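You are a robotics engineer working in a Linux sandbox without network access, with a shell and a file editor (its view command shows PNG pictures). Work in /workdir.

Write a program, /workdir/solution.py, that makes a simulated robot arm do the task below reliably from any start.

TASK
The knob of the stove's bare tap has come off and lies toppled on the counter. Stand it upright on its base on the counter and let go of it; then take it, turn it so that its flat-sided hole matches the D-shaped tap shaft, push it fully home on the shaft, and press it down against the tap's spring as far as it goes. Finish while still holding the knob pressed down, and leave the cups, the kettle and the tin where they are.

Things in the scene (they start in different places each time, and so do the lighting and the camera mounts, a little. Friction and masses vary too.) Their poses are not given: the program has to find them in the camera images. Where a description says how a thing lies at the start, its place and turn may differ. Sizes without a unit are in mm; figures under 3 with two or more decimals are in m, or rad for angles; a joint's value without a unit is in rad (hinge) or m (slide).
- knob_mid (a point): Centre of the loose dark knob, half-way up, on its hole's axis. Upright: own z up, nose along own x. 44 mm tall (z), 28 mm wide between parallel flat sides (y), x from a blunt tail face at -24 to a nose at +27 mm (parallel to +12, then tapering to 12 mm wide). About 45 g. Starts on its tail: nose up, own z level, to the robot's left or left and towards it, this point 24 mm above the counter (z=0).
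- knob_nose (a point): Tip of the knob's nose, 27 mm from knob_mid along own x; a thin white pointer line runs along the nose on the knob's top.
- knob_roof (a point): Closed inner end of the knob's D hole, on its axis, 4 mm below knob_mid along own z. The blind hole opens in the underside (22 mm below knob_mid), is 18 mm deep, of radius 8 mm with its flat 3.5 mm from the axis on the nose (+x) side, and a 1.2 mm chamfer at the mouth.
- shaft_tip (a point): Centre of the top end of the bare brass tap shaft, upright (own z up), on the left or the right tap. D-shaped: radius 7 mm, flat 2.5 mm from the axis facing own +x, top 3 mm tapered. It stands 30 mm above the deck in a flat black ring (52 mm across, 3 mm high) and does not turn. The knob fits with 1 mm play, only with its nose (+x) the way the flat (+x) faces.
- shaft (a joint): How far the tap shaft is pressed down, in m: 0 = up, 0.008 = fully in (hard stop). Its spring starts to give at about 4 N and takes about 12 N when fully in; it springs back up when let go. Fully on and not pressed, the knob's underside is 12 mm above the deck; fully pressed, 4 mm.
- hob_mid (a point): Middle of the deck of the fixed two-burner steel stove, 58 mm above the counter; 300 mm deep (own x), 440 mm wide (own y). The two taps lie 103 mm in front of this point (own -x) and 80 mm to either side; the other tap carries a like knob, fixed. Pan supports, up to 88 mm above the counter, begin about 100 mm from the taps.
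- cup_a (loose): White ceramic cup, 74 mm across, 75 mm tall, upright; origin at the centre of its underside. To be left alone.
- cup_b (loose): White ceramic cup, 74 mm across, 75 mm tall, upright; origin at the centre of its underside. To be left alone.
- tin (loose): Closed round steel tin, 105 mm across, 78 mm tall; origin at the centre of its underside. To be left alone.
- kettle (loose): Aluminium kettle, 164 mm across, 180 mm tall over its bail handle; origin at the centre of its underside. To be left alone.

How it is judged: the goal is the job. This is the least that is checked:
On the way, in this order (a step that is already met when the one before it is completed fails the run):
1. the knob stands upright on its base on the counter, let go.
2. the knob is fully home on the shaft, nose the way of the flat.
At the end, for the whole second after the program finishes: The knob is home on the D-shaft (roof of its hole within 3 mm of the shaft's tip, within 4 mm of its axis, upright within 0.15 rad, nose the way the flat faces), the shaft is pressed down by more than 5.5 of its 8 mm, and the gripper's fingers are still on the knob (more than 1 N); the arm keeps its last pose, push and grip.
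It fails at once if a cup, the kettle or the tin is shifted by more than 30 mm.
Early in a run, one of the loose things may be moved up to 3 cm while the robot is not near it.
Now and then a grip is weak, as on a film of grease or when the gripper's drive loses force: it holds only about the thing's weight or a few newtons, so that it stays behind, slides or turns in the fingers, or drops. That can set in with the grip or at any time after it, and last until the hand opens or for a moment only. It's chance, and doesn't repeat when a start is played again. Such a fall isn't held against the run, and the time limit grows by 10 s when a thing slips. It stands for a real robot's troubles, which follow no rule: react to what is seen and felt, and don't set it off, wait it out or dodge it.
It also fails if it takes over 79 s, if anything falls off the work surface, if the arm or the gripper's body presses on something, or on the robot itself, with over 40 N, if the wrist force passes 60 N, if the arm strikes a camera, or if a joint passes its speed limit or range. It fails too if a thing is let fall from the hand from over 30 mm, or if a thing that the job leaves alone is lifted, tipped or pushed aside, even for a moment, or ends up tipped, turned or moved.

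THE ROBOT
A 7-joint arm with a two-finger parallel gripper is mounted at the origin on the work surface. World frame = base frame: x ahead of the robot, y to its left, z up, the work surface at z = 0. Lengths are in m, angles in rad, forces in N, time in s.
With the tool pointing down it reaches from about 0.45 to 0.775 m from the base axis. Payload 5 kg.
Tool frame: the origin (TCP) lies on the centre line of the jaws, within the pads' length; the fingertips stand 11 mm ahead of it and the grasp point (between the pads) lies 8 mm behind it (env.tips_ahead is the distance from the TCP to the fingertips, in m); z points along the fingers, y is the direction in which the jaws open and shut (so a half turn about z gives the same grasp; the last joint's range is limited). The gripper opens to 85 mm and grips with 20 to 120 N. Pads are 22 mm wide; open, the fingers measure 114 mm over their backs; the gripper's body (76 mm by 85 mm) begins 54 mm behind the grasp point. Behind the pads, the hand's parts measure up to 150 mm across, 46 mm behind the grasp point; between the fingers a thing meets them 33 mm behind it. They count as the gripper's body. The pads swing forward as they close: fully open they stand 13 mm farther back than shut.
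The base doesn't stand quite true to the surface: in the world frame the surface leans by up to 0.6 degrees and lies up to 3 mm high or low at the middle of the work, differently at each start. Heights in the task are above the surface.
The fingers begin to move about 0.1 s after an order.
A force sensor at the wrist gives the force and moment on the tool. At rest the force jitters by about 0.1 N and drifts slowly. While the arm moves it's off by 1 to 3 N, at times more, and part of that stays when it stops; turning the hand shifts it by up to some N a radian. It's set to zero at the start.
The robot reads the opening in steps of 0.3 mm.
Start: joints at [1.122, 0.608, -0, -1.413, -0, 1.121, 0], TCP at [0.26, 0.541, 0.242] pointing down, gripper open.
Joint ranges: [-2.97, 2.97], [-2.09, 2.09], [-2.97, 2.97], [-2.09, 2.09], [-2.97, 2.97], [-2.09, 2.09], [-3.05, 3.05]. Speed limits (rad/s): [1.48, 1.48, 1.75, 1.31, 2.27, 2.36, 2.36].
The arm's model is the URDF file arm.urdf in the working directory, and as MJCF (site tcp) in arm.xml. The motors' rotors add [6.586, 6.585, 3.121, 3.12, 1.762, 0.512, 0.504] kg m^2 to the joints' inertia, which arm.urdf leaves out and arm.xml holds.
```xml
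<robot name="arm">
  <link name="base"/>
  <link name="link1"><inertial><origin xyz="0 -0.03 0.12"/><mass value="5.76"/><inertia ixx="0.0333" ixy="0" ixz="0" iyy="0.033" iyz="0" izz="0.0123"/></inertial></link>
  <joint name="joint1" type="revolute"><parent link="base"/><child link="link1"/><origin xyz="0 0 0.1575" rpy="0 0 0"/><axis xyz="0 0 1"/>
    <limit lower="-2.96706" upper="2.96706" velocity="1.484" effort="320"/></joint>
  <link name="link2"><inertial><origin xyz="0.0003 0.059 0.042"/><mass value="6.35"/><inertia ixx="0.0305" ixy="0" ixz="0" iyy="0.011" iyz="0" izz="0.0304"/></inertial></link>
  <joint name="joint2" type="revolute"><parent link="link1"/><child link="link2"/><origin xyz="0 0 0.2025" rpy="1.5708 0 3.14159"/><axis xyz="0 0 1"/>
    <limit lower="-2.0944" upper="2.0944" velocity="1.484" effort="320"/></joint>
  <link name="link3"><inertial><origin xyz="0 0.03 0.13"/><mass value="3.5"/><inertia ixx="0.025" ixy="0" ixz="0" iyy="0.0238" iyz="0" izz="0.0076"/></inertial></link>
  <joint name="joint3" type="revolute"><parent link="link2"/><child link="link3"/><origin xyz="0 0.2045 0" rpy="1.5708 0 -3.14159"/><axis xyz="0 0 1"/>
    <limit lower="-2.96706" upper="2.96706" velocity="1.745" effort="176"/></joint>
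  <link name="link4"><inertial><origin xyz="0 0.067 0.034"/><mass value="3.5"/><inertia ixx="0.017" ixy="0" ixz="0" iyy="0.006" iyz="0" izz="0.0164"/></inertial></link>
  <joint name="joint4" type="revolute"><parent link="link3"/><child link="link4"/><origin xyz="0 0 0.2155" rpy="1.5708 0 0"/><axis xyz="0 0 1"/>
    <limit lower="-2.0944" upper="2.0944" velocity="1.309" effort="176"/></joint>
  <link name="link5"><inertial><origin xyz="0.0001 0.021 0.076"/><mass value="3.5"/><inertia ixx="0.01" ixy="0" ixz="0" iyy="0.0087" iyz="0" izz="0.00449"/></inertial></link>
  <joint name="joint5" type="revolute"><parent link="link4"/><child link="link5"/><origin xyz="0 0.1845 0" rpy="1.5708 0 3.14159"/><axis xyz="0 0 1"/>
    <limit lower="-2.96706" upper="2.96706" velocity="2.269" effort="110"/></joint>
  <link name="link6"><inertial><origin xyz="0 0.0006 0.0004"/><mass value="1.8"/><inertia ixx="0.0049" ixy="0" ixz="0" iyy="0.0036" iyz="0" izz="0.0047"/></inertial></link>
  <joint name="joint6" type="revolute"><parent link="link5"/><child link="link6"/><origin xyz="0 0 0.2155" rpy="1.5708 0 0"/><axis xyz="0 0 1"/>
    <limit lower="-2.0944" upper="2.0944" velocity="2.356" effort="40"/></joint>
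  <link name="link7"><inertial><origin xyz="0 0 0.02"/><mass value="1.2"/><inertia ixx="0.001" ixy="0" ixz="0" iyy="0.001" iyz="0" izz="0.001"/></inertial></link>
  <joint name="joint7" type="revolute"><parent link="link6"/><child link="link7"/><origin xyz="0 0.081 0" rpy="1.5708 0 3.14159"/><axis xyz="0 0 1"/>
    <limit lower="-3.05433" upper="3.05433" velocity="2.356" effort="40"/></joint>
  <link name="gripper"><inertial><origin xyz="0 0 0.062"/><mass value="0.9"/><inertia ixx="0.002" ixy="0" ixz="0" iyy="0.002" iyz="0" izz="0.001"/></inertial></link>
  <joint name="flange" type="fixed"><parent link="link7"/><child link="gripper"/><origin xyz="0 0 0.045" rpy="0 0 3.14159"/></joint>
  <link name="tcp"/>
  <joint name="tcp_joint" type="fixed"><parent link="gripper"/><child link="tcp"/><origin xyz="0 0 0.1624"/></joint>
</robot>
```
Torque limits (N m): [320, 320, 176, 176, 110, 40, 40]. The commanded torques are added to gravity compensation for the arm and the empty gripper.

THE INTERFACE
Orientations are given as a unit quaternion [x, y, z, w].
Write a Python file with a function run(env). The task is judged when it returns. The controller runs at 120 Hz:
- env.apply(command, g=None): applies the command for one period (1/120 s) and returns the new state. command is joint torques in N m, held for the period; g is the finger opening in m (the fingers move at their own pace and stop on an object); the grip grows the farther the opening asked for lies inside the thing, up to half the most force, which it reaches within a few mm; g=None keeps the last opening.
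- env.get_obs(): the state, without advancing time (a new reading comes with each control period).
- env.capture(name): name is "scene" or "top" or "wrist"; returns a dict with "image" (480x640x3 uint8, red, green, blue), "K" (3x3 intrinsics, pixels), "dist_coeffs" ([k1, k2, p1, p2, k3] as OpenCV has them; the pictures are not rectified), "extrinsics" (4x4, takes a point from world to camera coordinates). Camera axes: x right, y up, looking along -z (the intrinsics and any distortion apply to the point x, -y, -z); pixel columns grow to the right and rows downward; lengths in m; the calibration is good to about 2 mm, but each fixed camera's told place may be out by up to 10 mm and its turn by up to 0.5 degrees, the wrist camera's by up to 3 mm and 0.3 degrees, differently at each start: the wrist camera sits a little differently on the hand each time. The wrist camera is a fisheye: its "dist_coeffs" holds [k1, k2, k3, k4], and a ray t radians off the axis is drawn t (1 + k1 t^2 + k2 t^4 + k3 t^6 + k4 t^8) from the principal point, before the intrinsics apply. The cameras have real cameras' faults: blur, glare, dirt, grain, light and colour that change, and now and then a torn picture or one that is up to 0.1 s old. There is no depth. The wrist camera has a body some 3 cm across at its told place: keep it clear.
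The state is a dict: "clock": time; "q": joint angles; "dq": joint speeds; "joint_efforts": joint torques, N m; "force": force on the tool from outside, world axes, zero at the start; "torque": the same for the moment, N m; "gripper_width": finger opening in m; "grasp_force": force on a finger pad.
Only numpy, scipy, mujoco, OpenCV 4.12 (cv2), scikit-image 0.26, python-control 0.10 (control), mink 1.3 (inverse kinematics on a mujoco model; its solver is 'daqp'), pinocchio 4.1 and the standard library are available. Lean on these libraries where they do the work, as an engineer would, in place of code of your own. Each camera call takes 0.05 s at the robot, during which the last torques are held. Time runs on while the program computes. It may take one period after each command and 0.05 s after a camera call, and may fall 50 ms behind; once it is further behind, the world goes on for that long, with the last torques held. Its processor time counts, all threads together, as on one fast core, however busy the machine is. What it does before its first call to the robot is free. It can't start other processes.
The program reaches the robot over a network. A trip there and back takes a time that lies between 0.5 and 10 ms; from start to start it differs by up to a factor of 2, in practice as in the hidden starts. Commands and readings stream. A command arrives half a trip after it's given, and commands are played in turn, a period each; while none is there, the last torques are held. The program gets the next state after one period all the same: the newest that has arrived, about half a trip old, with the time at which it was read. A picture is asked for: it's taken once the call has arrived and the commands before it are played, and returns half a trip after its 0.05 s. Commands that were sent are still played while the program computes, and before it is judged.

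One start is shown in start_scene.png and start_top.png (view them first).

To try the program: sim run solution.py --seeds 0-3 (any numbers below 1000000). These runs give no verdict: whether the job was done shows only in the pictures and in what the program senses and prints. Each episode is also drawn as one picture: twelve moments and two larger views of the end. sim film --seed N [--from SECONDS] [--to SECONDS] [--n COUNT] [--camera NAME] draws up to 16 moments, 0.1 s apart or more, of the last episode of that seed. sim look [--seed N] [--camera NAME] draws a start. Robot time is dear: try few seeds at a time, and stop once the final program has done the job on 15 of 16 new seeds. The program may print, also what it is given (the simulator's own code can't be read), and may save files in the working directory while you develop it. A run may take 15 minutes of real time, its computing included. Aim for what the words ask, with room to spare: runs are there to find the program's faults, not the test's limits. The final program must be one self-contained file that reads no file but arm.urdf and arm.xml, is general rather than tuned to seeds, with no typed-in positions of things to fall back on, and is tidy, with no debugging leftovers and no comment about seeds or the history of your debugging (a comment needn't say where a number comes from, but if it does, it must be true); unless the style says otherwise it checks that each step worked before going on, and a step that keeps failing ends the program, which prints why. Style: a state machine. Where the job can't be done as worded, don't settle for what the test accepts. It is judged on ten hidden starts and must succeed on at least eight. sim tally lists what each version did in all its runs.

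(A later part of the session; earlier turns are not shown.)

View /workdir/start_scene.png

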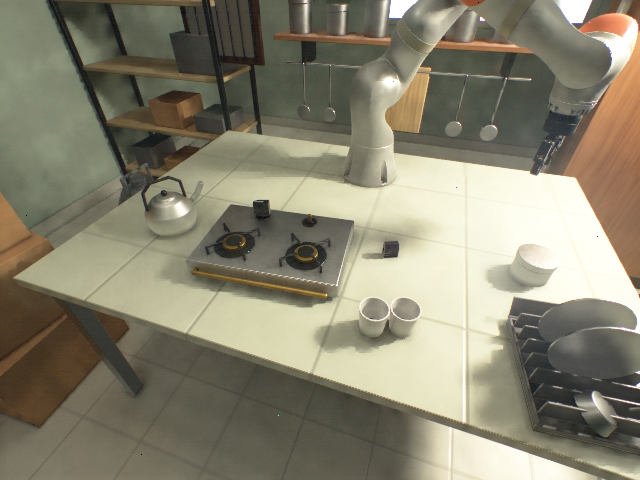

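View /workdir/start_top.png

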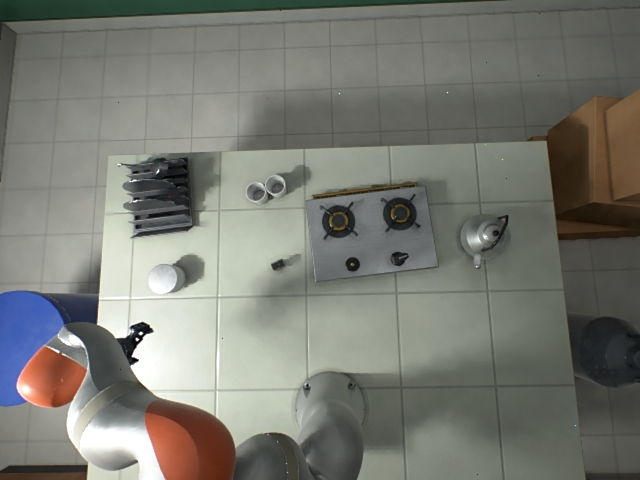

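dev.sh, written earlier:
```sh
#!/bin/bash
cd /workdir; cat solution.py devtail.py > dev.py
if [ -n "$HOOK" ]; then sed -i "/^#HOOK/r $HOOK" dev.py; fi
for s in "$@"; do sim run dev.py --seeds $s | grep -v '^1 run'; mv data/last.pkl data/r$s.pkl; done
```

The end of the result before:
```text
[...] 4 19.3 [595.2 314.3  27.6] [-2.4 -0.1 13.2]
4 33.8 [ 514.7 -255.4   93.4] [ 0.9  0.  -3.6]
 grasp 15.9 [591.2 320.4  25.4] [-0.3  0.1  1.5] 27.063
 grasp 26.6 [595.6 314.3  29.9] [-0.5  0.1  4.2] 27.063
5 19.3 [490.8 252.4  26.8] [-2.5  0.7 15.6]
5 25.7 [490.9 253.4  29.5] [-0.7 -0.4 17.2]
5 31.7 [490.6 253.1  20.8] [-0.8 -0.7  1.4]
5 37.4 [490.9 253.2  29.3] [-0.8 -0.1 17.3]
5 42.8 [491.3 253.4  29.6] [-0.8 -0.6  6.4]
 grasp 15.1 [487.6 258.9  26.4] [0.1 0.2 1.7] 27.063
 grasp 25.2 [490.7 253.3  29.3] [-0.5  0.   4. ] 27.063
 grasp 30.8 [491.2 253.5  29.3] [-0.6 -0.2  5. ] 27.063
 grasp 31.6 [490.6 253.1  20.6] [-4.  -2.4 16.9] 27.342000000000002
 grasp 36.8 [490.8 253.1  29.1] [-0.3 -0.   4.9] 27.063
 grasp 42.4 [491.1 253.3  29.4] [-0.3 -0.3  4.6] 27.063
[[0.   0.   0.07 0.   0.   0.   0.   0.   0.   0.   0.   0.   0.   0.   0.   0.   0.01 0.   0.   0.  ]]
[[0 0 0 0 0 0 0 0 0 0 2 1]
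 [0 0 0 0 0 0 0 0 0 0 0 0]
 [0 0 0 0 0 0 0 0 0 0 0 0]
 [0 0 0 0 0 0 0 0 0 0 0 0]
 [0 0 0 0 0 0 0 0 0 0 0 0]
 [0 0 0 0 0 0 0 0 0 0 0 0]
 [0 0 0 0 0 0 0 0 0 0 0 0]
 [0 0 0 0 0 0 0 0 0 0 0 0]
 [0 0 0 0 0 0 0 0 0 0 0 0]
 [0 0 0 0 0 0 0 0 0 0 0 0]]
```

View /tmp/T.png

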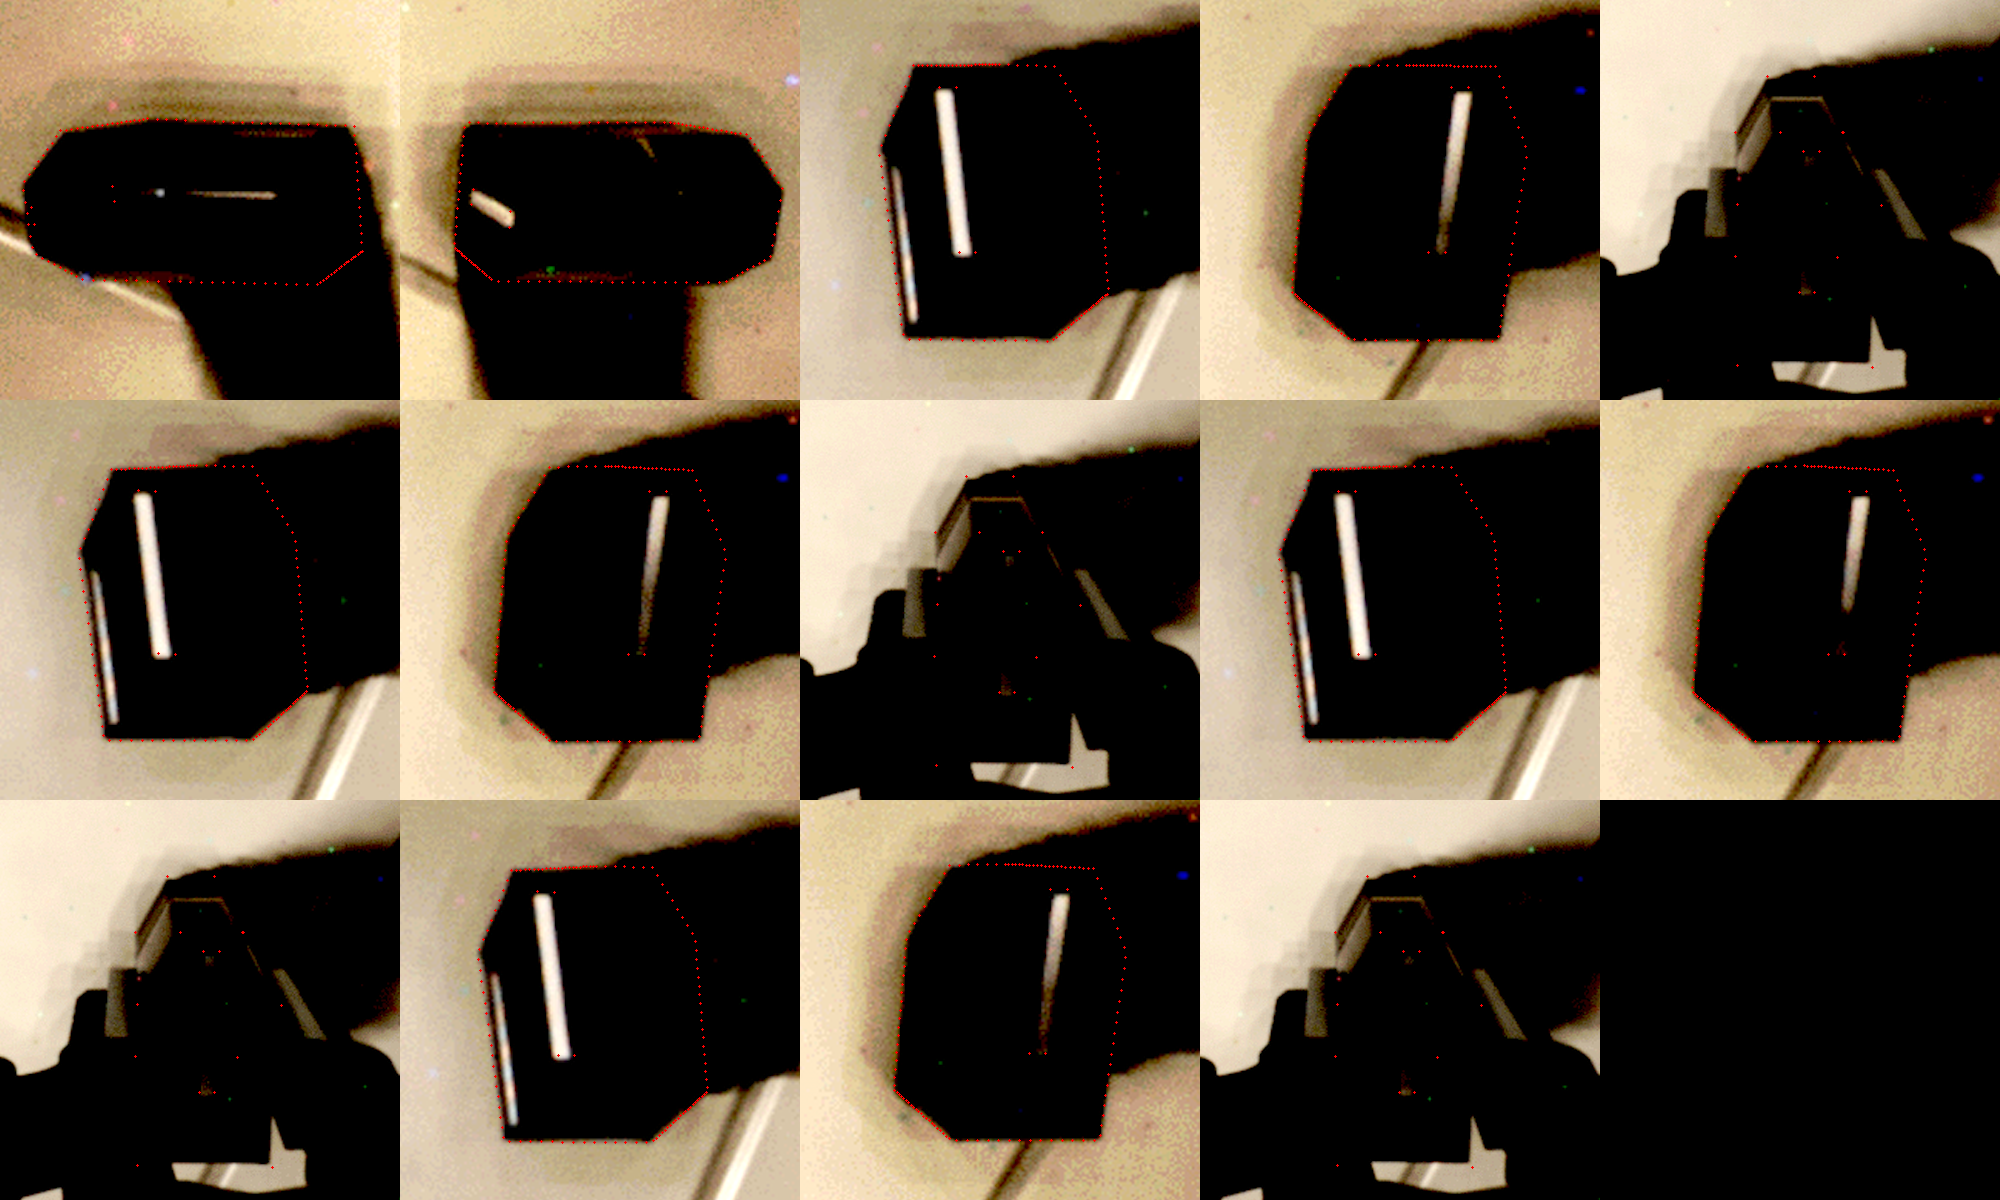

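```bash
cd /workdir; python - <<'E'
import sys;sys.path.insert(0,'/tmp')
from ed import Ed
r=Ed()
r("0.0015, 0.023\n","0.0015, 0.024\n")
r.cut("def find_pointer","# ----",'''def find_marks(view, knob):
    """How far ahead of their places in this pose the held knob's marks appear; NaN for one that does not show.

    The marks are the tip of the white line and the top edge of the tail.
    """
    xs, ys = np.arange(-0.040, 0.032, 0.0001), np.arange(-0.008, 0.0081, 0.0004)
    patch = level(np.stack(np.meshgrid(xs, ys, indexing="ij"), -1), POINTER_HEIGHT)
    grey = cv2.blur(view.sample(view.project(place(knob, patch))), (3, 1))

    def sharp_drop(profile, allowed, least):
        drop = (np.roll(profile, 7) - np.roll(profile, -7)) * allowed
        i = np.argmax(drop)
        whole = np.median(profile[i - 35:i - 10]) - np.median(profile[i + 10:i + 35]) if drop[i] > least else 0
        return xs[i] if whole > least and drop[i] > 0.6 * whole else np.nan

    ridge = (grey[:, 8:-8] - np.maximum(grey[:, :-16], grey[:, 16:])).clip(0)
    column = np.argmax(np.sqrt(ridge[xs > POINTER_ENDS[0]]).sum(0))
    tip = sharp_drop(ridge[:, max(column - 2, 0):column + 3].max(1), (xs > 0.005) & (xs < 0.029), 0.08)
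    tail = sharp_drop(np.median(grey[:, 8:-8], 1), (xs > -0.036) & (xs < -0.012), 0.12)
    return np.array([tip, tail]) - MARKS[:, 0]


''')
r('''(1, -1))])

''','''(1, -1))])
MARKS = np.array([POINTER[2:].mean(0), [KNOB_PLAN[:, 0].min(), 0, POINTER_HEIGHT]])

''')
r("200, 200, 60])","200, 200, 10])");r("12, 12, 7])","12, 12, 3])")
r('''            self.soft, self.target = None, np.array(self.obs["q"])
''','''            self.soft, self.target = None, np.array(self.obs["q"])
            self.wait(0.05)
''')
r.cut("    def follow(","    def line(",'''    def timed(self, path, tool_speed):
        """The joint path as angles for each period: a cruise between smooth ramps, within the limits."""
        strides = np.linalg.norm(np.diff([self.fk(q).p for q in path], axis=0), axis=1, keepdims=True)
        shares = np.c_[np.diff(path, axis=0) / (self.SPEED_SHARE * SPEED_LIMITS), strides / tool_speed]
        knots = np.r_[0, np.cumsum(np.linalg.norm(shares, 4, axis=1) + 1e-3)]
        spline, ramp = CubicSpline(knots, path), np.clip(np.sqrt(0.5 * knots[-1]), 0.2, 0.5)
        duration = max(knots[-1], ramp) + ramp

        def sampled(stretch):
            t = np.linspace(0, duration, int(stretch * duration / PERIOD) + 2)
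            progress = np.cumsum(1 - np.cos(np.pi * np.minimum(np.minimum(t, duration - t) / ramp, 1)))
            return spline(knots[-1] * progress / progress[-1])

        speed = np.abs(np.diff(sampled(1), axis=0) / SPEED_LIMITS).max() / PERIOD
        acceleration = np.abs(np.diff(sampled(1), 2, axis=0) / SPEED_LIMITS).max() / PERIOD ** 2
        return sampled(max(1, speed / self.SPEED_SHARE, np.sqrt(acceleration / 4)))

    def follow(self, path, tool_speed):
        """Move along a joint path; back off and fail if the hand runs into something."""
        angles = self.timed(path, tool_speed)
        speeds = np.gradient(angles, PERIOD, axis=0)
        for i, acceleration in enumerate(np.gradient(speeds, PERIOD, axis=0)):
            self.target = angles[i]
            self.step(speeds[i], acceleration)
            if np.linalg.norm(self.obs["force"]) > 25:
                self.target = angles[max(i - 4, 0)]
                self.wait(0.3)
                raise StepFailed("the hand ran into something")

''')
r("def line(self, goal, tool_speed=0.25):","def line(self, goal):");r("np.vstack([self.target, path]), tool_speed)","np.vstack([self.target, path]), 0.2)");r("arm.line(grip, 0.2)","arm.line(grip)")
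r("load), 0.9)","load), 0.7)")
r("    BANDWIDTH =","    SPEED_SHARE = 0.8\n    BANDWIDTH =")
r.cut("def grip_from_above","Transfer =",'''def grip_from_above(knob, jaws):
    """The upright hand's pose on the knob, with the jaws along this level direction."""
    return Pose(knob.p + GRIP_ABOVE_MID * Z, pointing_down(heading(np.cross(jaws, Z))))


''')
r.cut("        grips = [(grip, self.arm.ik(grip))","        free =",'''        grips = []
        for jaws, penalty in zip(knob.R.T, (1.0, 0.0, 0.5)):
            for grip in (grip_from_above(knob, side * jaws) for side in (1, -1) if abs(jaws[2]) < 0.5):
                q = self.arm.ik(grip) if self.clearance([grip], self.TIGHT) > 0 else None
                if q is not None:
                    grips.append((self.travel_time(q) + penalty, grip))
        if not grips:
            return None
        grip = min(grips, key=lambda option: option[0])[1]
''')
r("self.pointer_at_grip = None","self.marks_at_grip = None")
r.cut("    def shift(self):","    def carry",'''    def shift(self):
        """Move the knob to open counter."""
        self.grasp(self.plan.grip)
        self.arm.line(raised(self.plan.grip, 0.015))
        self.check_firm()
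        self.travel(raised(self.plan.release, 0.015))
        self.set_down(self.plan.release)
        return self.measure_knob

    def roll(self):
        """Turn the knob a quarter, just above the counter, and let go of it."""
        self.grasp(self.plan.grip)
        self.arm.line(raised(self.plan.grip, Planner.ROLL_LIFT))
        self.check_firm()
        self.arm.line(raised(self.plan.release, Planner.ROLL_LIFT))
        self.set_down(self.plan.release)
        return self.measure_knob

    def take(self):
        """Grip the upright knob from above, the camera over its nose, and check that it comes along."""
        grip = grip_from_above(self.knob, self.knob.R[:, 1])
        if self.planner.clearance([grip], Planner.TIGHT) < 0:
            raise StepFailed("there is no room to grip the knob where it stands", self.stand_aside)
        self.grasp(grip)
        self.marks_at_grip = self.marks()
        if self.at_shaft(self.knob.p):
            return self.press
        self.arm.line(raised(grip, 0.012))
        self.check_firm()
        self.check_unmoved()
        return self.carry

''')
r("while self.depth() < HOLE_DEPTH - 0.003:","while self.depth() < 0.011:")
r("goal = self.arm, self.hand_at_depth(HOLE_DEPTH + 0.002)","goal = self.arm, self.hand_at_depth(HOLE_DEPTH)")
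r('''        if slide is None:
            arm.line(self.hand_at_depth(-0.03))
            raise StepFailed("the knob is out of sight in the hand")
''','''        self.check_held()
''')
r('arm.obs["grasp_force"] < 10:','not self.firm():');r('arm.obs["grasp_force"] > 10:','self.firm():')
r('''        arm.move_fingers(0.0)
        self.check_held()
        return self.press''','''        self.close_fingers()
        return self.press''')
r('''        if np.linalg.norm((self.arm.pose().p - self.put_back_to.p)[:2]) > 0.01:
            self.arm.line(raised(self.arm.pose(), 0.02))
            self.travel(raised(self.put_back_to, 0.04))
''','''        now = self.arm.pose()
        if not (np.allclose(now.p[:2], self.put_back_to.p[:2], atol=0.005)
                and np.allclose(now.R, self.put_back_to.R, atol=0.02)):
            self.arm.line(raised(now, 0.02))
            self.travel(raised(self.put_back_to, 0.035))
''')
r('''    def floor_at(self, point):
''','''    def at_shaft(self, point):
        return np.linalg.norm((point - self.shaft.p)[:2]) < 0.012

    def floor_at(self, point):
        """Height of the underside of a knob that rests at this place."""
        if self.at_shaft(point):
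            return self.shaft.p[2] - HOLE_DEPTH
''')
r.cut('''        arm.move_fingers(0.0)
        if abs(''',"    def set_down",'''        self.close_fingers()
        self.in_hand, self.put_back_to = in_hand, grip

    def close_fingers(self):
        self.arm.move_fingers(0.0)
        width = self.arm.obs["gripper_width"]
        if abs(width - self.grip_width) > 0.003:
            self.in_hand = None
            raise StepFailed(f"the fingers closed to {1e3 * width:.0f} mm, not on the knob's faces")

''')
r.cut("    def check_unmoved","    def hand_at_depth",'''    def firm(self):
        return self.arm.obs["grasp_force"] > 12

    def check_firm(self):
        self.check_held()
        if not self.firm():
            raise StepFailed("the grip is weak")

    def check_unmoved(self):
        slide = self.slide()
        self.check_held()
        if abs(slide) > 0.0035:
            raise StepFailed(f"the knob has moved {1e3 * abs(slide):.0f} mm in the hand")

    def marks(self):
        view = self.arm.look("wrist")
        return find_marks(view, compose(self.arm.pose(), self.in_hand))

    def slide(self):
        """How far the upright knob is seen to have slid up between the fingers; 0 if its marks are in shadow."""
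        offsets = self.marks()
        sights = place(self.in_hand, MARKS + offsets[:, None] * X) - self.camera
        slides = (offsets - self.marks_at_grip) * sights[:, 2] / sights[:, 0]
        return next((slide for slide in slides if np.isfinite(slide)), 0.0)

''')
r.save()
E
sed -i "s/_wrap('find_pointer'.*/_wrap('find_marks',lambda r:r*1e3)/" devtail.py; sed -i "s/n=='find_pointer'/n in('find_pointer','find_marks')/" /tmp/off.py
python - <<'E'
import sys;sys.path.insert(0,'/tmp')
from off import *
for s in range(6):
  L,C=load(s);print(s,*[find_marks(*a[:2])*1e3 for n,a,r in C if n=='find_pointer'])
E
./dev.sh 5 6
```

```text
0 [1.2 4.8] [1.4 5. ] [0.9 4.6] [0.3 2.7]
1 [0.1 3.1] [-0.1  2.8] [0.1 3.1] [0.1 3.1] [-1.7 -0.4] [-6.6  nan] [-0.3  1.2]
2 [0.2 3.4] [0.2 3.4] [-0.2  3.5] [-0.2  3.4]
3 [-0.7  2.8] [-0.7  2.9] [-0.7  2.9] [-0.8  2.8]
4 [1.  4.5] [1.4 4.9] [0.6 4. ] [0.7 4.2]
5 [nan 2.5] [nan 1.9] [nan 2.2] [nan 2.5]
seed 5: stopped at 7.40 s: the program stopped with an error, or used up its computing time (7.4 s, 0.15 s of it while the program computed)
  peaks (forces smoothed over 0.04 s; joint_speed as a share of its limit): {'wrist_N': 3.76, 'joint_speed': 0.77}
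  printed:
    Traceback (most recent call last):
      File "/workdir/dev.py", line 1208, in run
        j=Job(env); j.run()
                    ~~~~~^^
      File "/workdir/dev.py", line 822, in run
        state = state()
      File "/workdir/dev.py", line 901, in search_knob
        self.knob = resting(xy, AS_TOPPLED, self.floor_at(xy))
                                            ~~~~~~~~~~~~~^^^^
      File "/workdir/dev.py", line 1069, in floor_at
        if self.at_shaft(point):
           ~~~~~~~~~~~~~^^^^^^^
      File "/workdir/dev.py", line 1065, in at_shaft
        return np.linalg.norm((point - self.shaft.p)[:2]) < 0.012
                               ~~~~~~^~~~~~~~~~~~~~
    ValueError: operands could not be broadcast together with shapes (2,) (3,) 
      0.3 s  survey
      1.4 s  measure_tap
                intersect_sightings [520.58 -79.59  54.85] [-1.48  1.52  0.43] 0.00
                find_flat -80.9 3
      6.6 s  search_knob
seed 5 drawn, picture: /workdir/pics/film_28_5.png
seed 6: stopped at 7.48 s: the program stopped with an error, or used up its computing time (7.48 s, 0.16 s of it while the program computed)
  peaks (forces smoothed over 0.04 s; joint_speed as a share of its limit): {'wrist_N': 3.79, 'joint_speed': 0.77}
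  printed:
    Traceback (most recent call last):
      File "/workdir/dev.py", line 1208, in run
        j=Job(env); j.run()
                    ~~~~~^^
      File "/workdir/dev.py", line 822, in run
        state = state()
      File "/workdir/dev.py", line 901, in search_knob
        self.knob = resting(xy, AS_TOPPLED, self.floor_at(xy))
                                            ~~~~~~~~~~~~~^^^^
      File "/workdir/dev.py", line 1069, in floor_at
        if self.at_shaft(point):
           ~~~~~~~~~~~~~^^^^^^^
      File "/workdir/dev.py", line 1065, in at_shaft
        return np.linalg.norm((point - self.shaft.p)[:2]) < 0.012
                               ~~~~~~^~~~~~~~~~~~~~
    ValueError: operands could not be broadcast together with shapes (2,) (3,) 
      0.3 s  survey
      1.4 s  measure_tap
                intersect_sightings [ 502.8  -118.8    62.81] [-1.22 -0.82 -0.23] 0.08
                find_flat -59.4 3
      6.7 s  search_knob
seed 6 drawn, picture: /workdir/pics/film_29_6.png
```

```bash
cd /workdir; sed -i 's/np.linalg.norm((point - self.shaft.p)\[:2\]) < 0.012/np.linalg.norm(point[:2] - self.shaft.p[:2]) < 0.012/' solution.py; wc -l solution.py; ./dev.sh 5 6 7 8
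```

```text
1176 solution.py
seed 5: ran (30.97 s, 0.2 s of it while the program computed)
  peaks (forces smoothed over 0.04 s; joint_speed as a share of its limit): {'wrist_N': 27.57, 'joint_speed': 0.78}
  printed:
      0.3 s  survey
      1.4 s  measure_tap
                intersect_sightings [520.42 -79.75  54.77] [-1.39  1.57  0.45] 0.06
                find_flat -81.2 3
      6.7 s  search_knob
      7.5 s  measure_knob
                find_knob fit 0.50 ptr 1.0 [489.33 255.82  22.63] up [ 1.  0. -0.] x [-0.  0.] z [-0.44  0.9 ]
     10.7 s  roll
     18.1 s  measure_knob
                find_knob fit 0.56 ptr 1.0 [491.42 252.77  19.68] up [0. 0. 1.] x [ 0.42 -0.91] z [0. 0.]
     21.5 s  take
                find_marks [nan 1.8]
                find_marks [nan 1.7]
     24.6 s  carry
                find_marks [-1.   1.9]
     26.9 s  fit_on_shaft
     27.8 s  press
                find_marks [-1.   1.9]
             knob 25.8 of 26 mm down, slid -0.1 mm, 21.8 N felt, grip 62 N
     29.7 s  done: the knob is home and held pressed down
       final offset [-0.02  0.16  0.29] F [ 1.08 -0.99 21.6 ] wrist mean 4 max gap 0.067
seed 5 drawn, picture: /workdir/pics/film_30_5.png
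seed 6: ran (47.33 s, 0.42 s of it while the program computed)
  peaks (forces smoothed over 0.04 s; joint_speed as a share of its limit): {'wrist_N': 8.82, 'joint_speed': 0.78}
  printed:
      0.3 s  survey
      1.4 s  measure_tap
                intersect_sightings [ 502.87 -118.88   62.89] [-1.22 -0.77 -0.22] 0.14
                find_flat -59.4 3
      6.7 s  search_knob
      7.5 s  measure_knob
                find_knob fit 0.29 ptr 1.0 [536.34 414.44  27.15] up [ 1.  0. -0.] x [-0.  0.] z [-0.12  0.99]
                find_knob fit 0.25 ptr 1.0 [536.41 414.41  26.47] up [ 1.  0. -0.] x [-0.  0.] z [-0.11  0.99]
             failed: the wrist camera does not find the knob there
     14.9 s  stand_aside
     16.4 s  search_knob
     17.2 s  measure_knob
                find_knob fit 0.15 ptr -0.2 [ 540.83 -576.15   26.35] up [ 1.  0. -0.] x [0. 0.] z [0.96 0.27]
                find_knob fit 0.07 ptr -0.1 [ 569.67 -626.35   24.16] up [ 1.  0. -0.] x [-0.  0.] z [-0.51  0.86]
             failed: the wrist camera does not find the knob there
     25.4 s  stand_aside
     28.1 s  search_knob
     28.9 s  measure_knob
                find_knob fit 0.19 ptr -0.4 [539.01 413.49  27.11] up [ 1.  0. -0.] x [-0.  0.] z [-0.04  1.  ]
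                find_knob fit 0.19 ptr 1.0 [537.68 411.66  24.04] up [ 1.  0. -0.] x [-0.  0.] z [-0.15  0.99]
             failed: the wrist camera does not find the knob there
     36.0 s  stand_aside
     37.5 s  search_knob
     38.3 s  measure_knob
                find_knob fit 0.19 ptr 1.0 [776.82 -47.44  25.45] up [ 1.  0. -0.] x [0. 0.] z [0.03 1.  ]
                find_knob fit 0.12 ptr 0.8 [775.99 -47.04  23.02] up [ 1.  0. -0.] x [0. 0.] z [0.05 1.  ]
             failed: the wrist camera does not find the knob there
    giving up: measure_knob failed 4 times, last because the wrist camera does not find the knob there
seed 6 drawn, picture: /workdir/pics/film_31_6.png
seed 7: ran (49.88 s, 0.15 s of it while the program computed)
  peaks (forces smoothed over 0.04 s; joint_speed as a share of its limit): {'wrist_N': 29.96, 'joint_speed': 0.77}
  printed:
      0.3 s  survey
      1.4 s  measure_tap
                intersect_sightings [ 497.97 -229.91   57.78] [ 0.48 -0.82 -0.23] 0.21
                find_flat -29.5 3
      7.0 s  search_knob
      7.8 s  measure_knob
                find_knob fit 0.54 ptr 0.0 [400.68 215.05  23.23] up [ 1.  0. -0.] x [-0.  0.] z [-0.91  0.42]
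     11.2 s  shift
     16.5 s  measure_knob
                find_knob fit 0.53 ptr 1.0 [440.1  259.99  24.41] up [ 1.  0. -0.] x [-0.  0.] z [-0.9   0.44]
     19.4 s  roll
             failed: the grip is weak
     23.2 s  put_back
     24.7 s  measure_knob
                find_knob fit 0.52 ptr 0.0 [436.74 260.18  24.59] up [ 1.  0. -0.] x [-0.  0.] z [-0.9   0.44]
     28.6 s  roll
     36.8 s  measure_knob
                find_knob fit 0.56 ptr 1.0 [440.2  258.56  22.46] up [0. 0. 1.] x [ 0.89 -0.46] z [0. 0.]
     40.1 s  take
                find_marks [0.4 3.2]
                find_marks [1.1 3.9]
     43.1 s  carry
                find_marks [0.4 3.3]
     45.8 s  fit_on_shaft
     46.7 s  press
                find_marks [0.4 3. ]
             knob 25.8 of 26 mm down, slid -0.0 mm, 22.3 N felt, grip 62 N
     48.6 s  done: the knob is home and held pressed down
       final offset [0.19 0.05 0.18] F [ 0.11 -0.91 21.98] wrist mean 44 max gap 0.067
seed 7 drawn, picture: /workdir/pics/film_32_7.png
seed 8: ran (40.83 s, 0.05 s of it while the program computed)
  peaks (forces smoothed over 0.04 s; joint_speed as a share of its limit): {'wrist_N': 27.27, 'joint_speed': 0.78}
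  printed:
      0.3 s  survey
      1.3 s  measure_tap
                intersect_sightings [480.38 -80.13  58.84] [ 0.12 -1.23 -0.35] 0.03
                find_flat -49.4 3
      6.6 s  search_knob
      7.4 s  measure_knob
                find_knob fit 0.49 ptr 1.0 [551.66 411.23  21.39] up [ 1.  0. -0.] x [0. 0.] z [0.01 1.  ]
     10.6 s  shift
     16.2 s  measure_knob
                find_knob fit 0.54 ptr 1.0 [528.19 312.48  19.95] up [ 1.  0. -0.] x [0. 0.] z [0.01 1.  ]
     19.4 s  roll
     27.3 s  measure_knob
                find_knob fit 0.52 ptr 1.0 [528.71 307.95  19.25] up [0. 0. 1.] x [-0.04 -1.  ] z [0. 0.]
     31.0 s  take
                find_marks [-1.5  1.9]
                find_marks [-1.4 -1.3]
     34.2 s  carry
                find_marks [-1.3  2. ]
     36.7 s  fit_on_shaft
     37.6 s  press
                find_marks [-1.4  1.9]
             knob 25.8 of 26 mm down, slid -0.2 mm, 22.5 N felt, grip 62 N
     39.5 s  done: the knob is home and held pressed down
       final offset [0.32 0.07 0.44] F [ 0.59  2.05 21.72] wrist mean 74 max gap 0.067
seed 8 drawn, picture: /workdir/pics/film_33_8.png
```

```bash
cd /workdir; python /tmp/off.py 6; python - <<'E'
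import sys;sys.path.insert(0,'/tmp')
from off import *
L,C=load(6)
sheet([L['shots'][i][0]['image'] for i in (8,9,10,11,6,7)],3,'/tmp/W.png')
E
```

View /tmp/T.png

View /tmp/W.png

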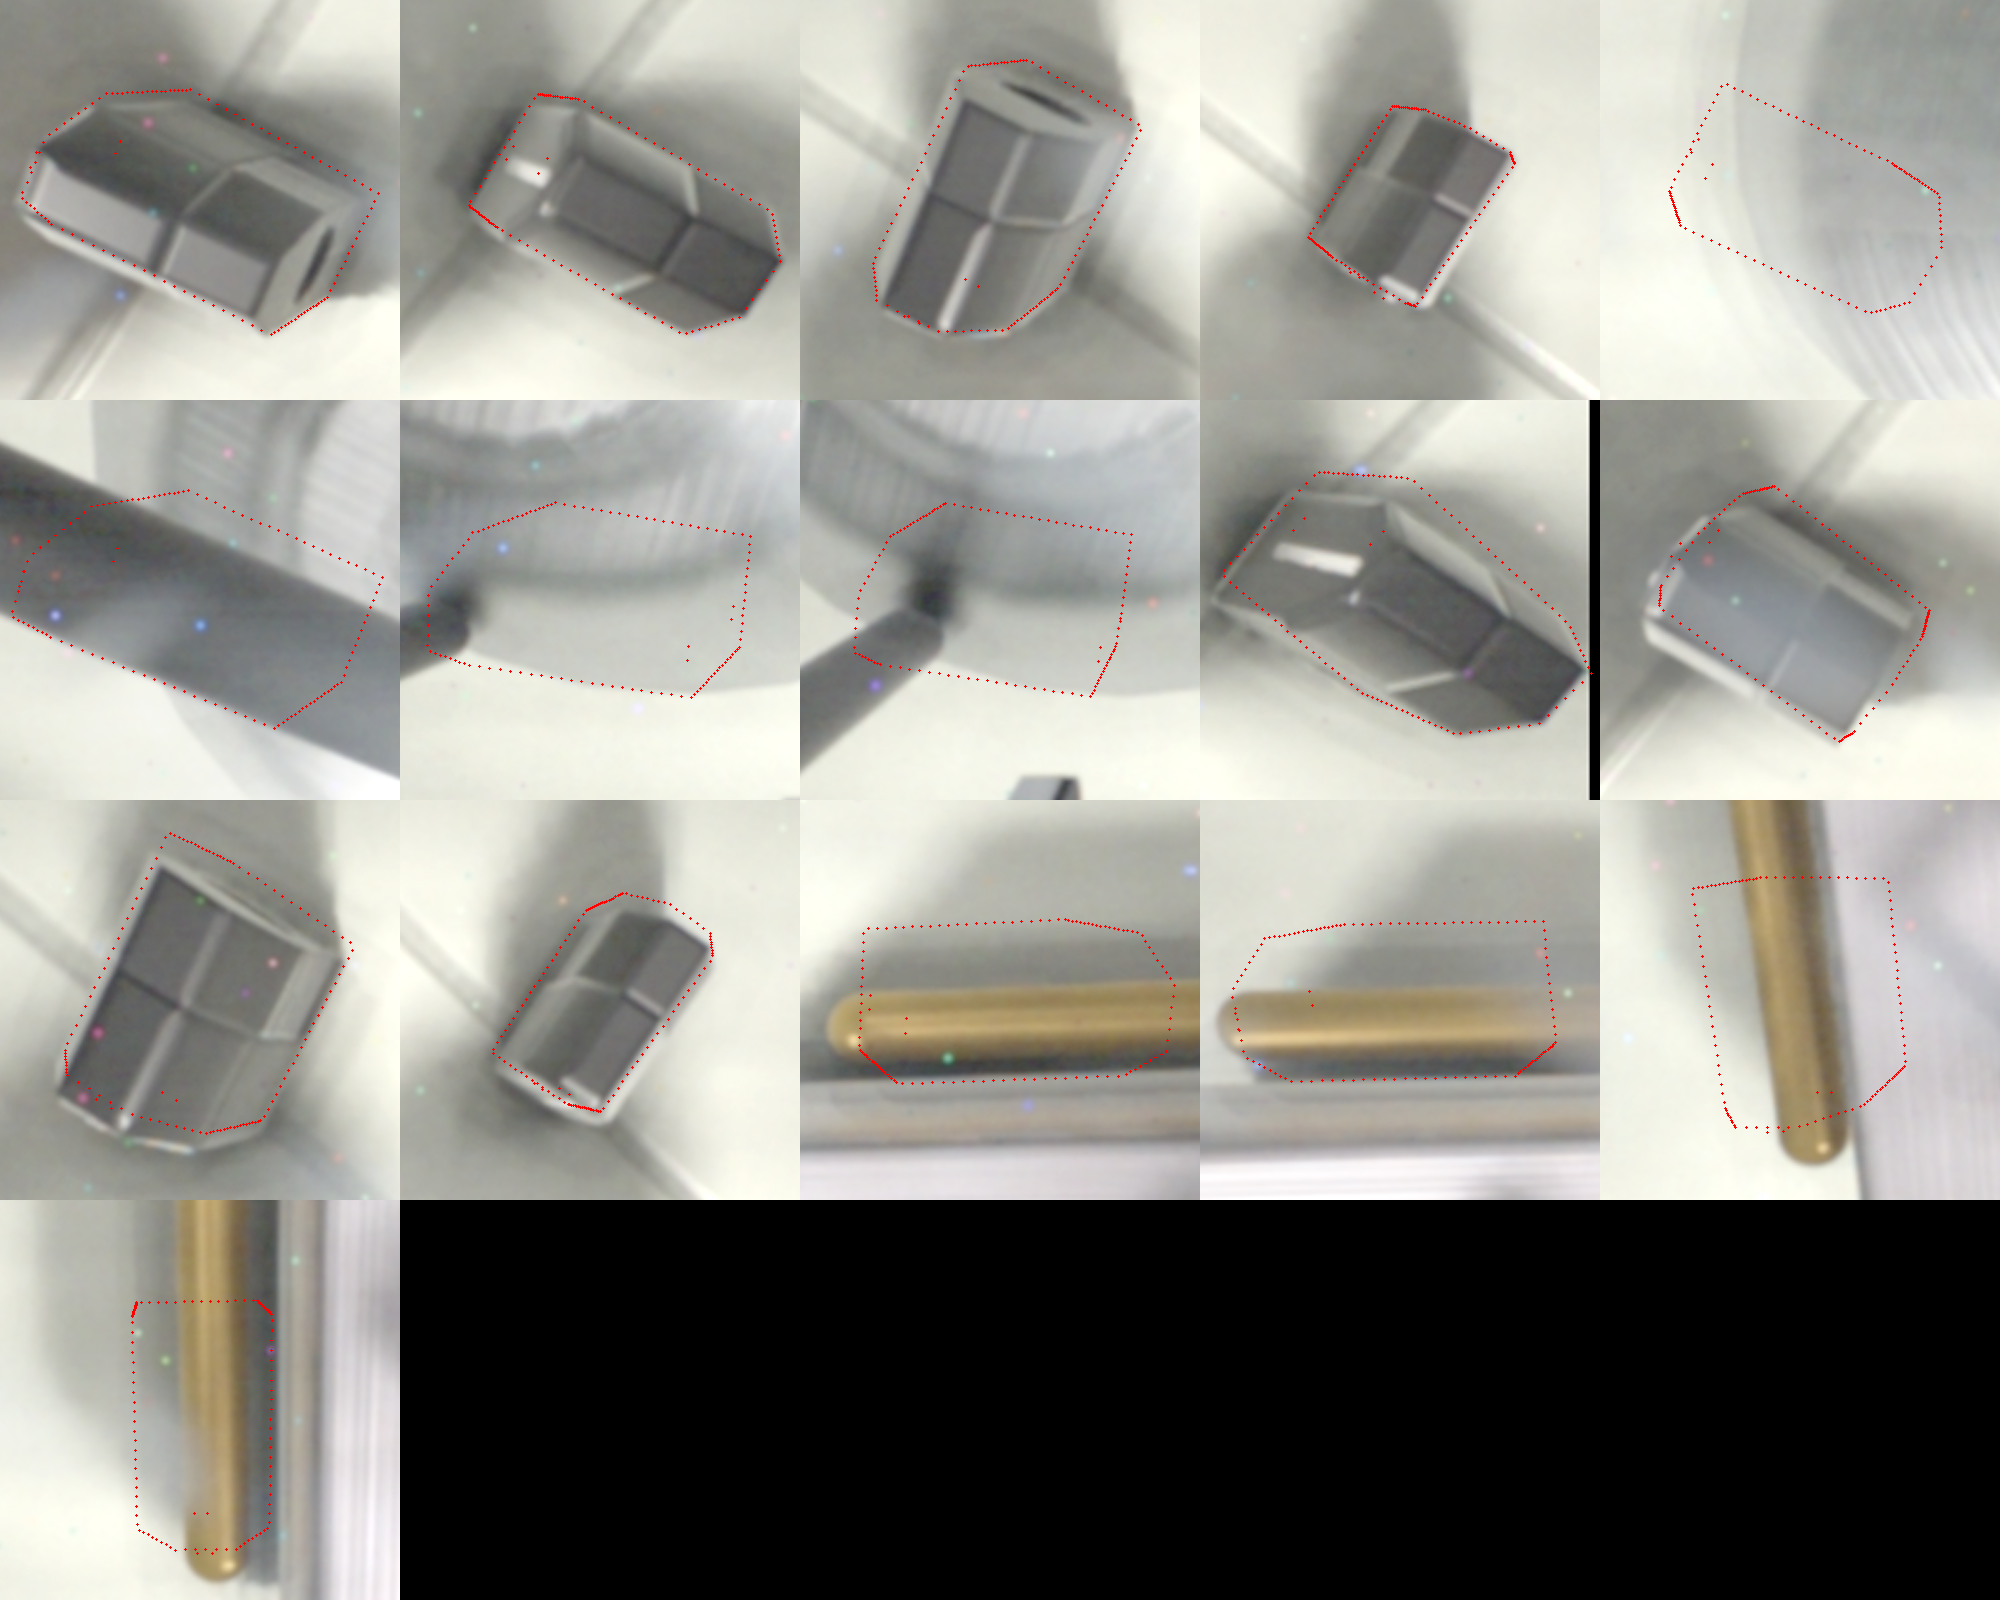

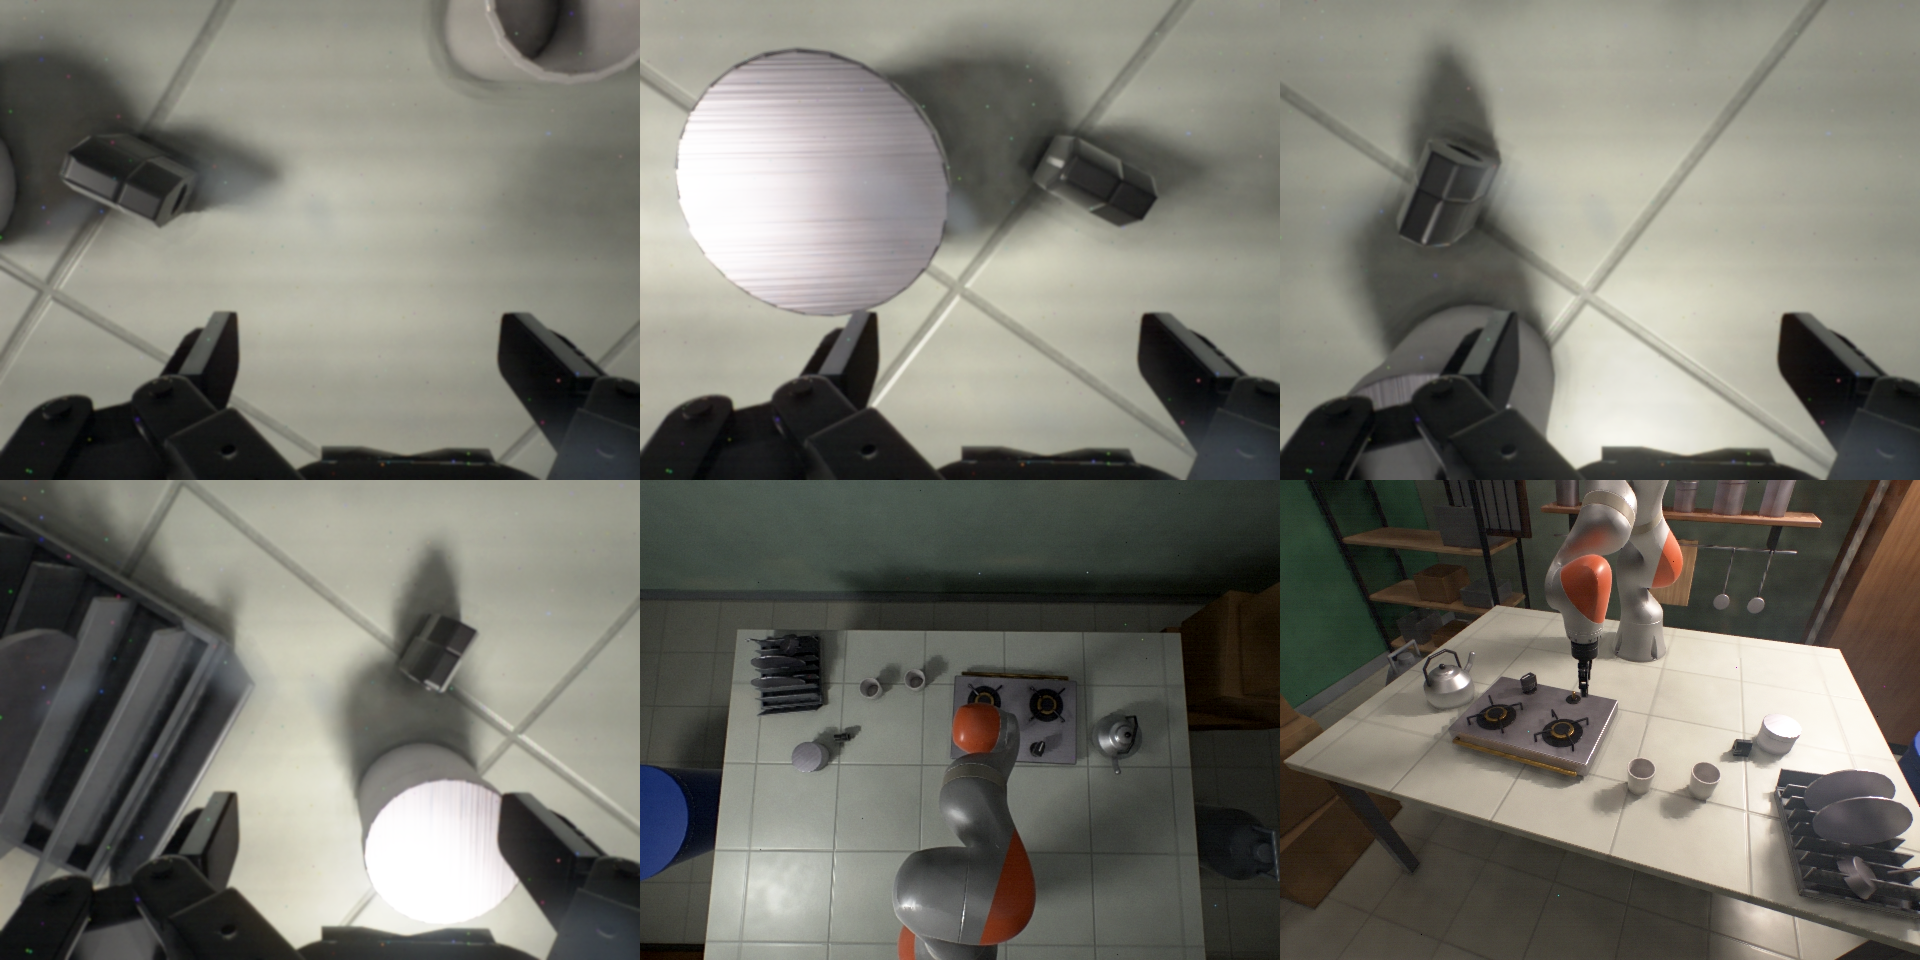

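```bash
cd /workdir; cat > /tmp/t7.py <<'E'
import sys;sys.path.insert(0,'/tmp')
from off import *
import solution as S,inspect
from multiprocessing import Pool
src_e=inspect.getsource(S.find_edges);src_k=inspect.getsource(S.find_knob).replace("    return max(found,","    return found\n    return max(found,")
exec(src_k,S.__dict__)
def variant(log,rev,soft):
    s=src_e.replace("    rise, steps =",("    profile=np.log(profile.clip(0)+%g)*%g\n"%(log,log+0.5) if log else "")+"    rise, steps =").replace("    best =","    rise=np.maximum(rise,-%g*rise)\n    best ="%rev).replace("0.08 **","%g **"%soft)
    exec(s,S.__dict__)
calls=[(s,a,r) for s in (0,2,3,5,6,7,8) for n,a,r in load(s)[1] if n=='find_knob']+[(1,a[:3]+(None,no),r) for n,a,r in load(1)[1] if n=='find_knob']
def ev(p):
    variant(*p);o=[]
    for s,a,r in calls:
        F=S.find_knob(*a);t=r[-1]
        false=s==6 and t.p[1]<0
        if s==6 and not false: t=[c for c in calls if c[0]==6][0][2][-1]
        ok=[np.linalg.norm(f.pose.p-t.p)<0.004 and np.trace(f.pose.R.T@t.R)>2.98 for f in F]
        tw=[np.linalg.norm(f.pose.p-t.p)<0.004 and abs(f.pose.R[:,0]@t.R[:,0])>.9 and f.pose.R[:,0]@t.R[:,0]>0 and abs(f.pose.R[:,1]@t.R[:,1])>.9 for f in F]
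        g=max([f.fit for f,k in zip(F,ok) if k],default=0);b=max([f.fit for f,k in zip(F,tw) if not k or false],default=0)
        o.append(f'F{b*100:.0f}' if false else f'{g*100:.0f}/{b*100:.0f}')
    return p,' '.join(o)
print([c[0] for c in calls])
for r in Pool(4).map(ev,[(0,0,.08),(0,.6,.08),(0,.6,.04),(.15,0,.08),(.15,.6,.08),(.15,.6,.05),(.15,1,.05),(.15,.3,.05)]): print(*r)
E
OMP_NUM_THREADS=1 OPENBLAS_NUM_THREADS=1 python /tmp/t7.py
```

```text
[0, 0, 0, 2, 2, 3, 3, 3, 5, 5, 6, 6, 6, 6, 6, 6, 6, 6, 7, 7, 7, 7, 8, 8, 8, 1, 1, 1, 1]
(0, 0, 0.08) 52/44 53/39 53/32 52/34 54/30 50/45 52/48 53/36 50/41 56/25 29/21 25/16 F15 F10 19/19 0/19 F19 F17 54/28 53/38 52/36 56/30 49/37 54/49 52/32 51/40 47/31 46/31 53/34
(0, 0.6, 0.08) 53/44 54/39 53/32 52/34 54/33 49/45 53/47 54/37 50/41 56/27 36/22 30/18 F15 F11 20/19 0/22 F20 F17 55/28 55/39 54/37 57/31 49/37 54/49 52/32 51/41 47/33 46/31 53/35
(0, 0.6, 0.04) 64/56 66/52 58/41 60/43 62/41 55/45 58/55 60/48 55/47 59/36 50/31 39/27 F20 F20 33/33 0/32 F30 F24 64/36 63/47 62/45 63/39 57/48 64/60 58/42 54/45 51/39 50/36 57/42
(0.15, 0, 0.08) 48/41 48/35 44/32 45/30 47/30 54/39 0/56 48/48 57/44 61/27 28/22 25/17 F13 F8 20/21 0/21 F18 F15 49/30 47/36 49/30 51/34 44/31 52/48 46/32 50/42 50/34 49/34 61/41
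(0.15, 0.6, 0.08) 48/41 49/35 44/32 45/29 47/30 53/40 50/41 51/49 60/45 61/30 39/23 31/19 F13 F8 23/21 0/23 F19 F16 52/31 51/38 50/30 52/35 44/35 52/48 47/32 50/43 51/37 50/35 61/42
(0.15, 0.6, 0.05) 58/50 59/45 49/37 52/37 53/36 58/45 54/46 55/52 62/48 62/33 48/31 37/26 F16 F14 30/30 0/30 F24 F22 58/36 57/45 55/41 56/40 51/37 60/56 52/37 51/44 52/40 51/37 63/44
(0.15, 1, 0.05) 59/50 60/48 49/37 53/38 53/37 56/45 52/46 57/52 62/48 60/36 55/33 47/27 F17 F14 0/40 0/32 F26 F24 59/39 58/46 56/43 57/45 52/40 60/57 55/39 51/45 52/40 51/36 62/45
(0.15, 0.3, 0.05) 56/50 58/45 49/37 52/36 53/36 59/45 0/61 53/52 60/47 62/31 38/31 34/24 F15 F13 28/30 0/28 F23 F20 56/34 56/43 55/41 55/39 51/36 60/57 51/37 51/44 52/39 51/37 63/44
```

```bash
cd /workdir; python - <<'E'
import sys;sys.path.insert(0,'/tmp')
from ed import Ed
r=Ed()
r('''    """Near each outline point, the best step from dark to light across the outline.

''','''    """Near each outline point, the best step from dark to light across the outline.

    A step the other way, as where a glossy face stands against a shadow, counts for less.
''')
r("    best = np.argmax(rise *","    rise = np.maximum(rise, -0.6 * rise)\n    best = np.argmax(rise *")
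r("power = np.maximum(peak, 0) ** 2","power = peak ** 2");r("0.08 ** 2","0.05 ** 2")
r("Grid(guess, 0.085, 0.0015)","Grid(guess, 0.085, 0.0017)")
r("fields = [edge_field(view.plan(grid, z), 1.2, 0.08) for view in views]","""fields = [[edge_field(view.plan(grid, z), blur, 0.05, signed) for blur, signed in ((1.0, True), (0.6, False))]
              for view in views]""")
r("for view, field in zip(views, fields):","for view, (signed, unsigned) in zip(views, fields):")
r("""                on_plane = view.eye + rays * (z - view.eye[2]) / rays[:, 2:]
                score = score + outline_score(field, grid, [(on_plane - knob.p)[:, :2]])
""","""                shape = [(view.eye + rays * (z - view.eye[2]) / rays[:, 2:] - knob.p)[:, :2]]
                score = score + outline_score(signed, grid, shape) + outline_score(unsigned, grid, shape, False)
""")
r("""            knob, fit = fit_outline(views, knob_outline, starts[i][1], [0.005, 0.005, 0.003, 0.2],
                                    (8, 6, 4, 3, 2), tick)""","""            knob, fit = fit_outline(views, knob_outline, starts[i][1], [0.005, 0.005, 0.003, 0.2],
                                    (9, 7, 5, 4, 3, 2), tick)""")
r.save()
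t=open('/tmp/t7.py').read()
t=t.replace("    variant(*p);o=[]","    exec(src_k.replace(*p),S.__dict__);o=[];t0=time.time()").replace("return p,' '","return p[1],round((time.time()-t0)/len(calls),2),' '")
t=t[:t.index("for r in Pool")]+"for r in Pool(4).map(ev,[('x','x'),('+ outline_score(unsigned','+ 0*outline_score(unsigned'),('+ outline_score(unsigned','+ 2*outline_score(unsigned'),('[:2]:','[:3]:'),('(0.6, False)','(1.0, False)'),('blur, 0.05','blur, 0.025'),('(9, 7, 5, 4, 3, 2)','(6,5,4,3,2)'),('np.pi / 18','np.pi / 24')]): print(*r)"
open('/tmp/t7.py','w').write(t)
E
OMP_NUM_THREADS=1 OPENBLAS_NUM_THREADS=1 python /tmp/t7.py
```

```text
[0, 0, 0, 2, 2, 3, 3, 3, 5, 5, 6, 6, 6, 6, 6, 6, 6, 6, 7, 7, 7, 7, 8, 8, 8, 1, 1, 1, 1]
x 0.99 61/53 63/47 57/39 58/40 60/46 53/50 57/52 58/45 54/45 59/38 45/28 39/30 F22 F17 28/21 0/30 F27 F22 62/44 61/45 60/42 62/35 55/57 61/57 56/42 53/44 50/34 49/35 56/43
+ 0*outline_score(unsigned 1.0 61/53 63/47 57/39 58/40 60/46 53/50 57/52 58/44 54/45 59/38 0/32 0/30 F20 F16 27/21 0/29 F27 F22 62/44 61/45 60/42 62/35 55/57 61/57 56/42 53/44 50/37 49/35 56/43
+ 2*outline_score(unsigned 1.03 61/53 63/47 57/38 58/40 60/46 53/50 57/52 58/45 54/45 59/39 45/28 39/25 F22 F15 32/27 37/26 F27 F22 62/44 61/45 60/42 62/35 55/57 61/57 56/42 53/44 50/37 49/35 56/43
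[:3]: 1.05 61/53 63/47 57/39 58/40 60/46 53/50 57/52 58/45 54/45 59/38 45/28 39/30 F22 F17 28/28 0/30 F27 F22 62/44 61/45 60/42 62/38 55/57 61/57 56/42 53/44 50/34 49/35 56/43
(1.0, False) 1.0 61/53 63/47 57/39 58/40 60/46 53/50 57/52 58/45 54/45 59/38 0/32 39/30 F22 F18 29/28 25/26 F27 F22 62/44 61/45 60/42 62/35 55/57 61/57 56/42 53/44 50/37 49/35 56/43
blur, 0.025 0.99 61/53 63/47 57/39 58/40 60/46 53/50 57/52 58/45 54/45 59/38 45/28 39/30 F22 F15 28/21 28/26 F27 F22 62/44 61/45 60/42 62/35 55/57 61/57 56/42 53/44 50/36 49/35 56/43
(6,5,4,3,2) 1.0 61/52 63/46 57/38 58/40 60/43 57/45 56/50 58/44 54/44 58/37 45/28 38/23 F23 F17 29/21 0/28 F28 F22 62/38 61/45 60/42 62/35 55/57 62/57 56/38 53/44 50/33 49/35 56/31
np.pi / 24 1.28 62/52 63/49 57/38 58/40 60/46 53/52 57/50 58/45 54/45 59/38 45/37 39/25 F22 F18 32/21 0/30 F27 F22 62/44 61/45 60/42 62/35 55/47 61/57 56/42 53/44 50/33 49/36 56/43
```

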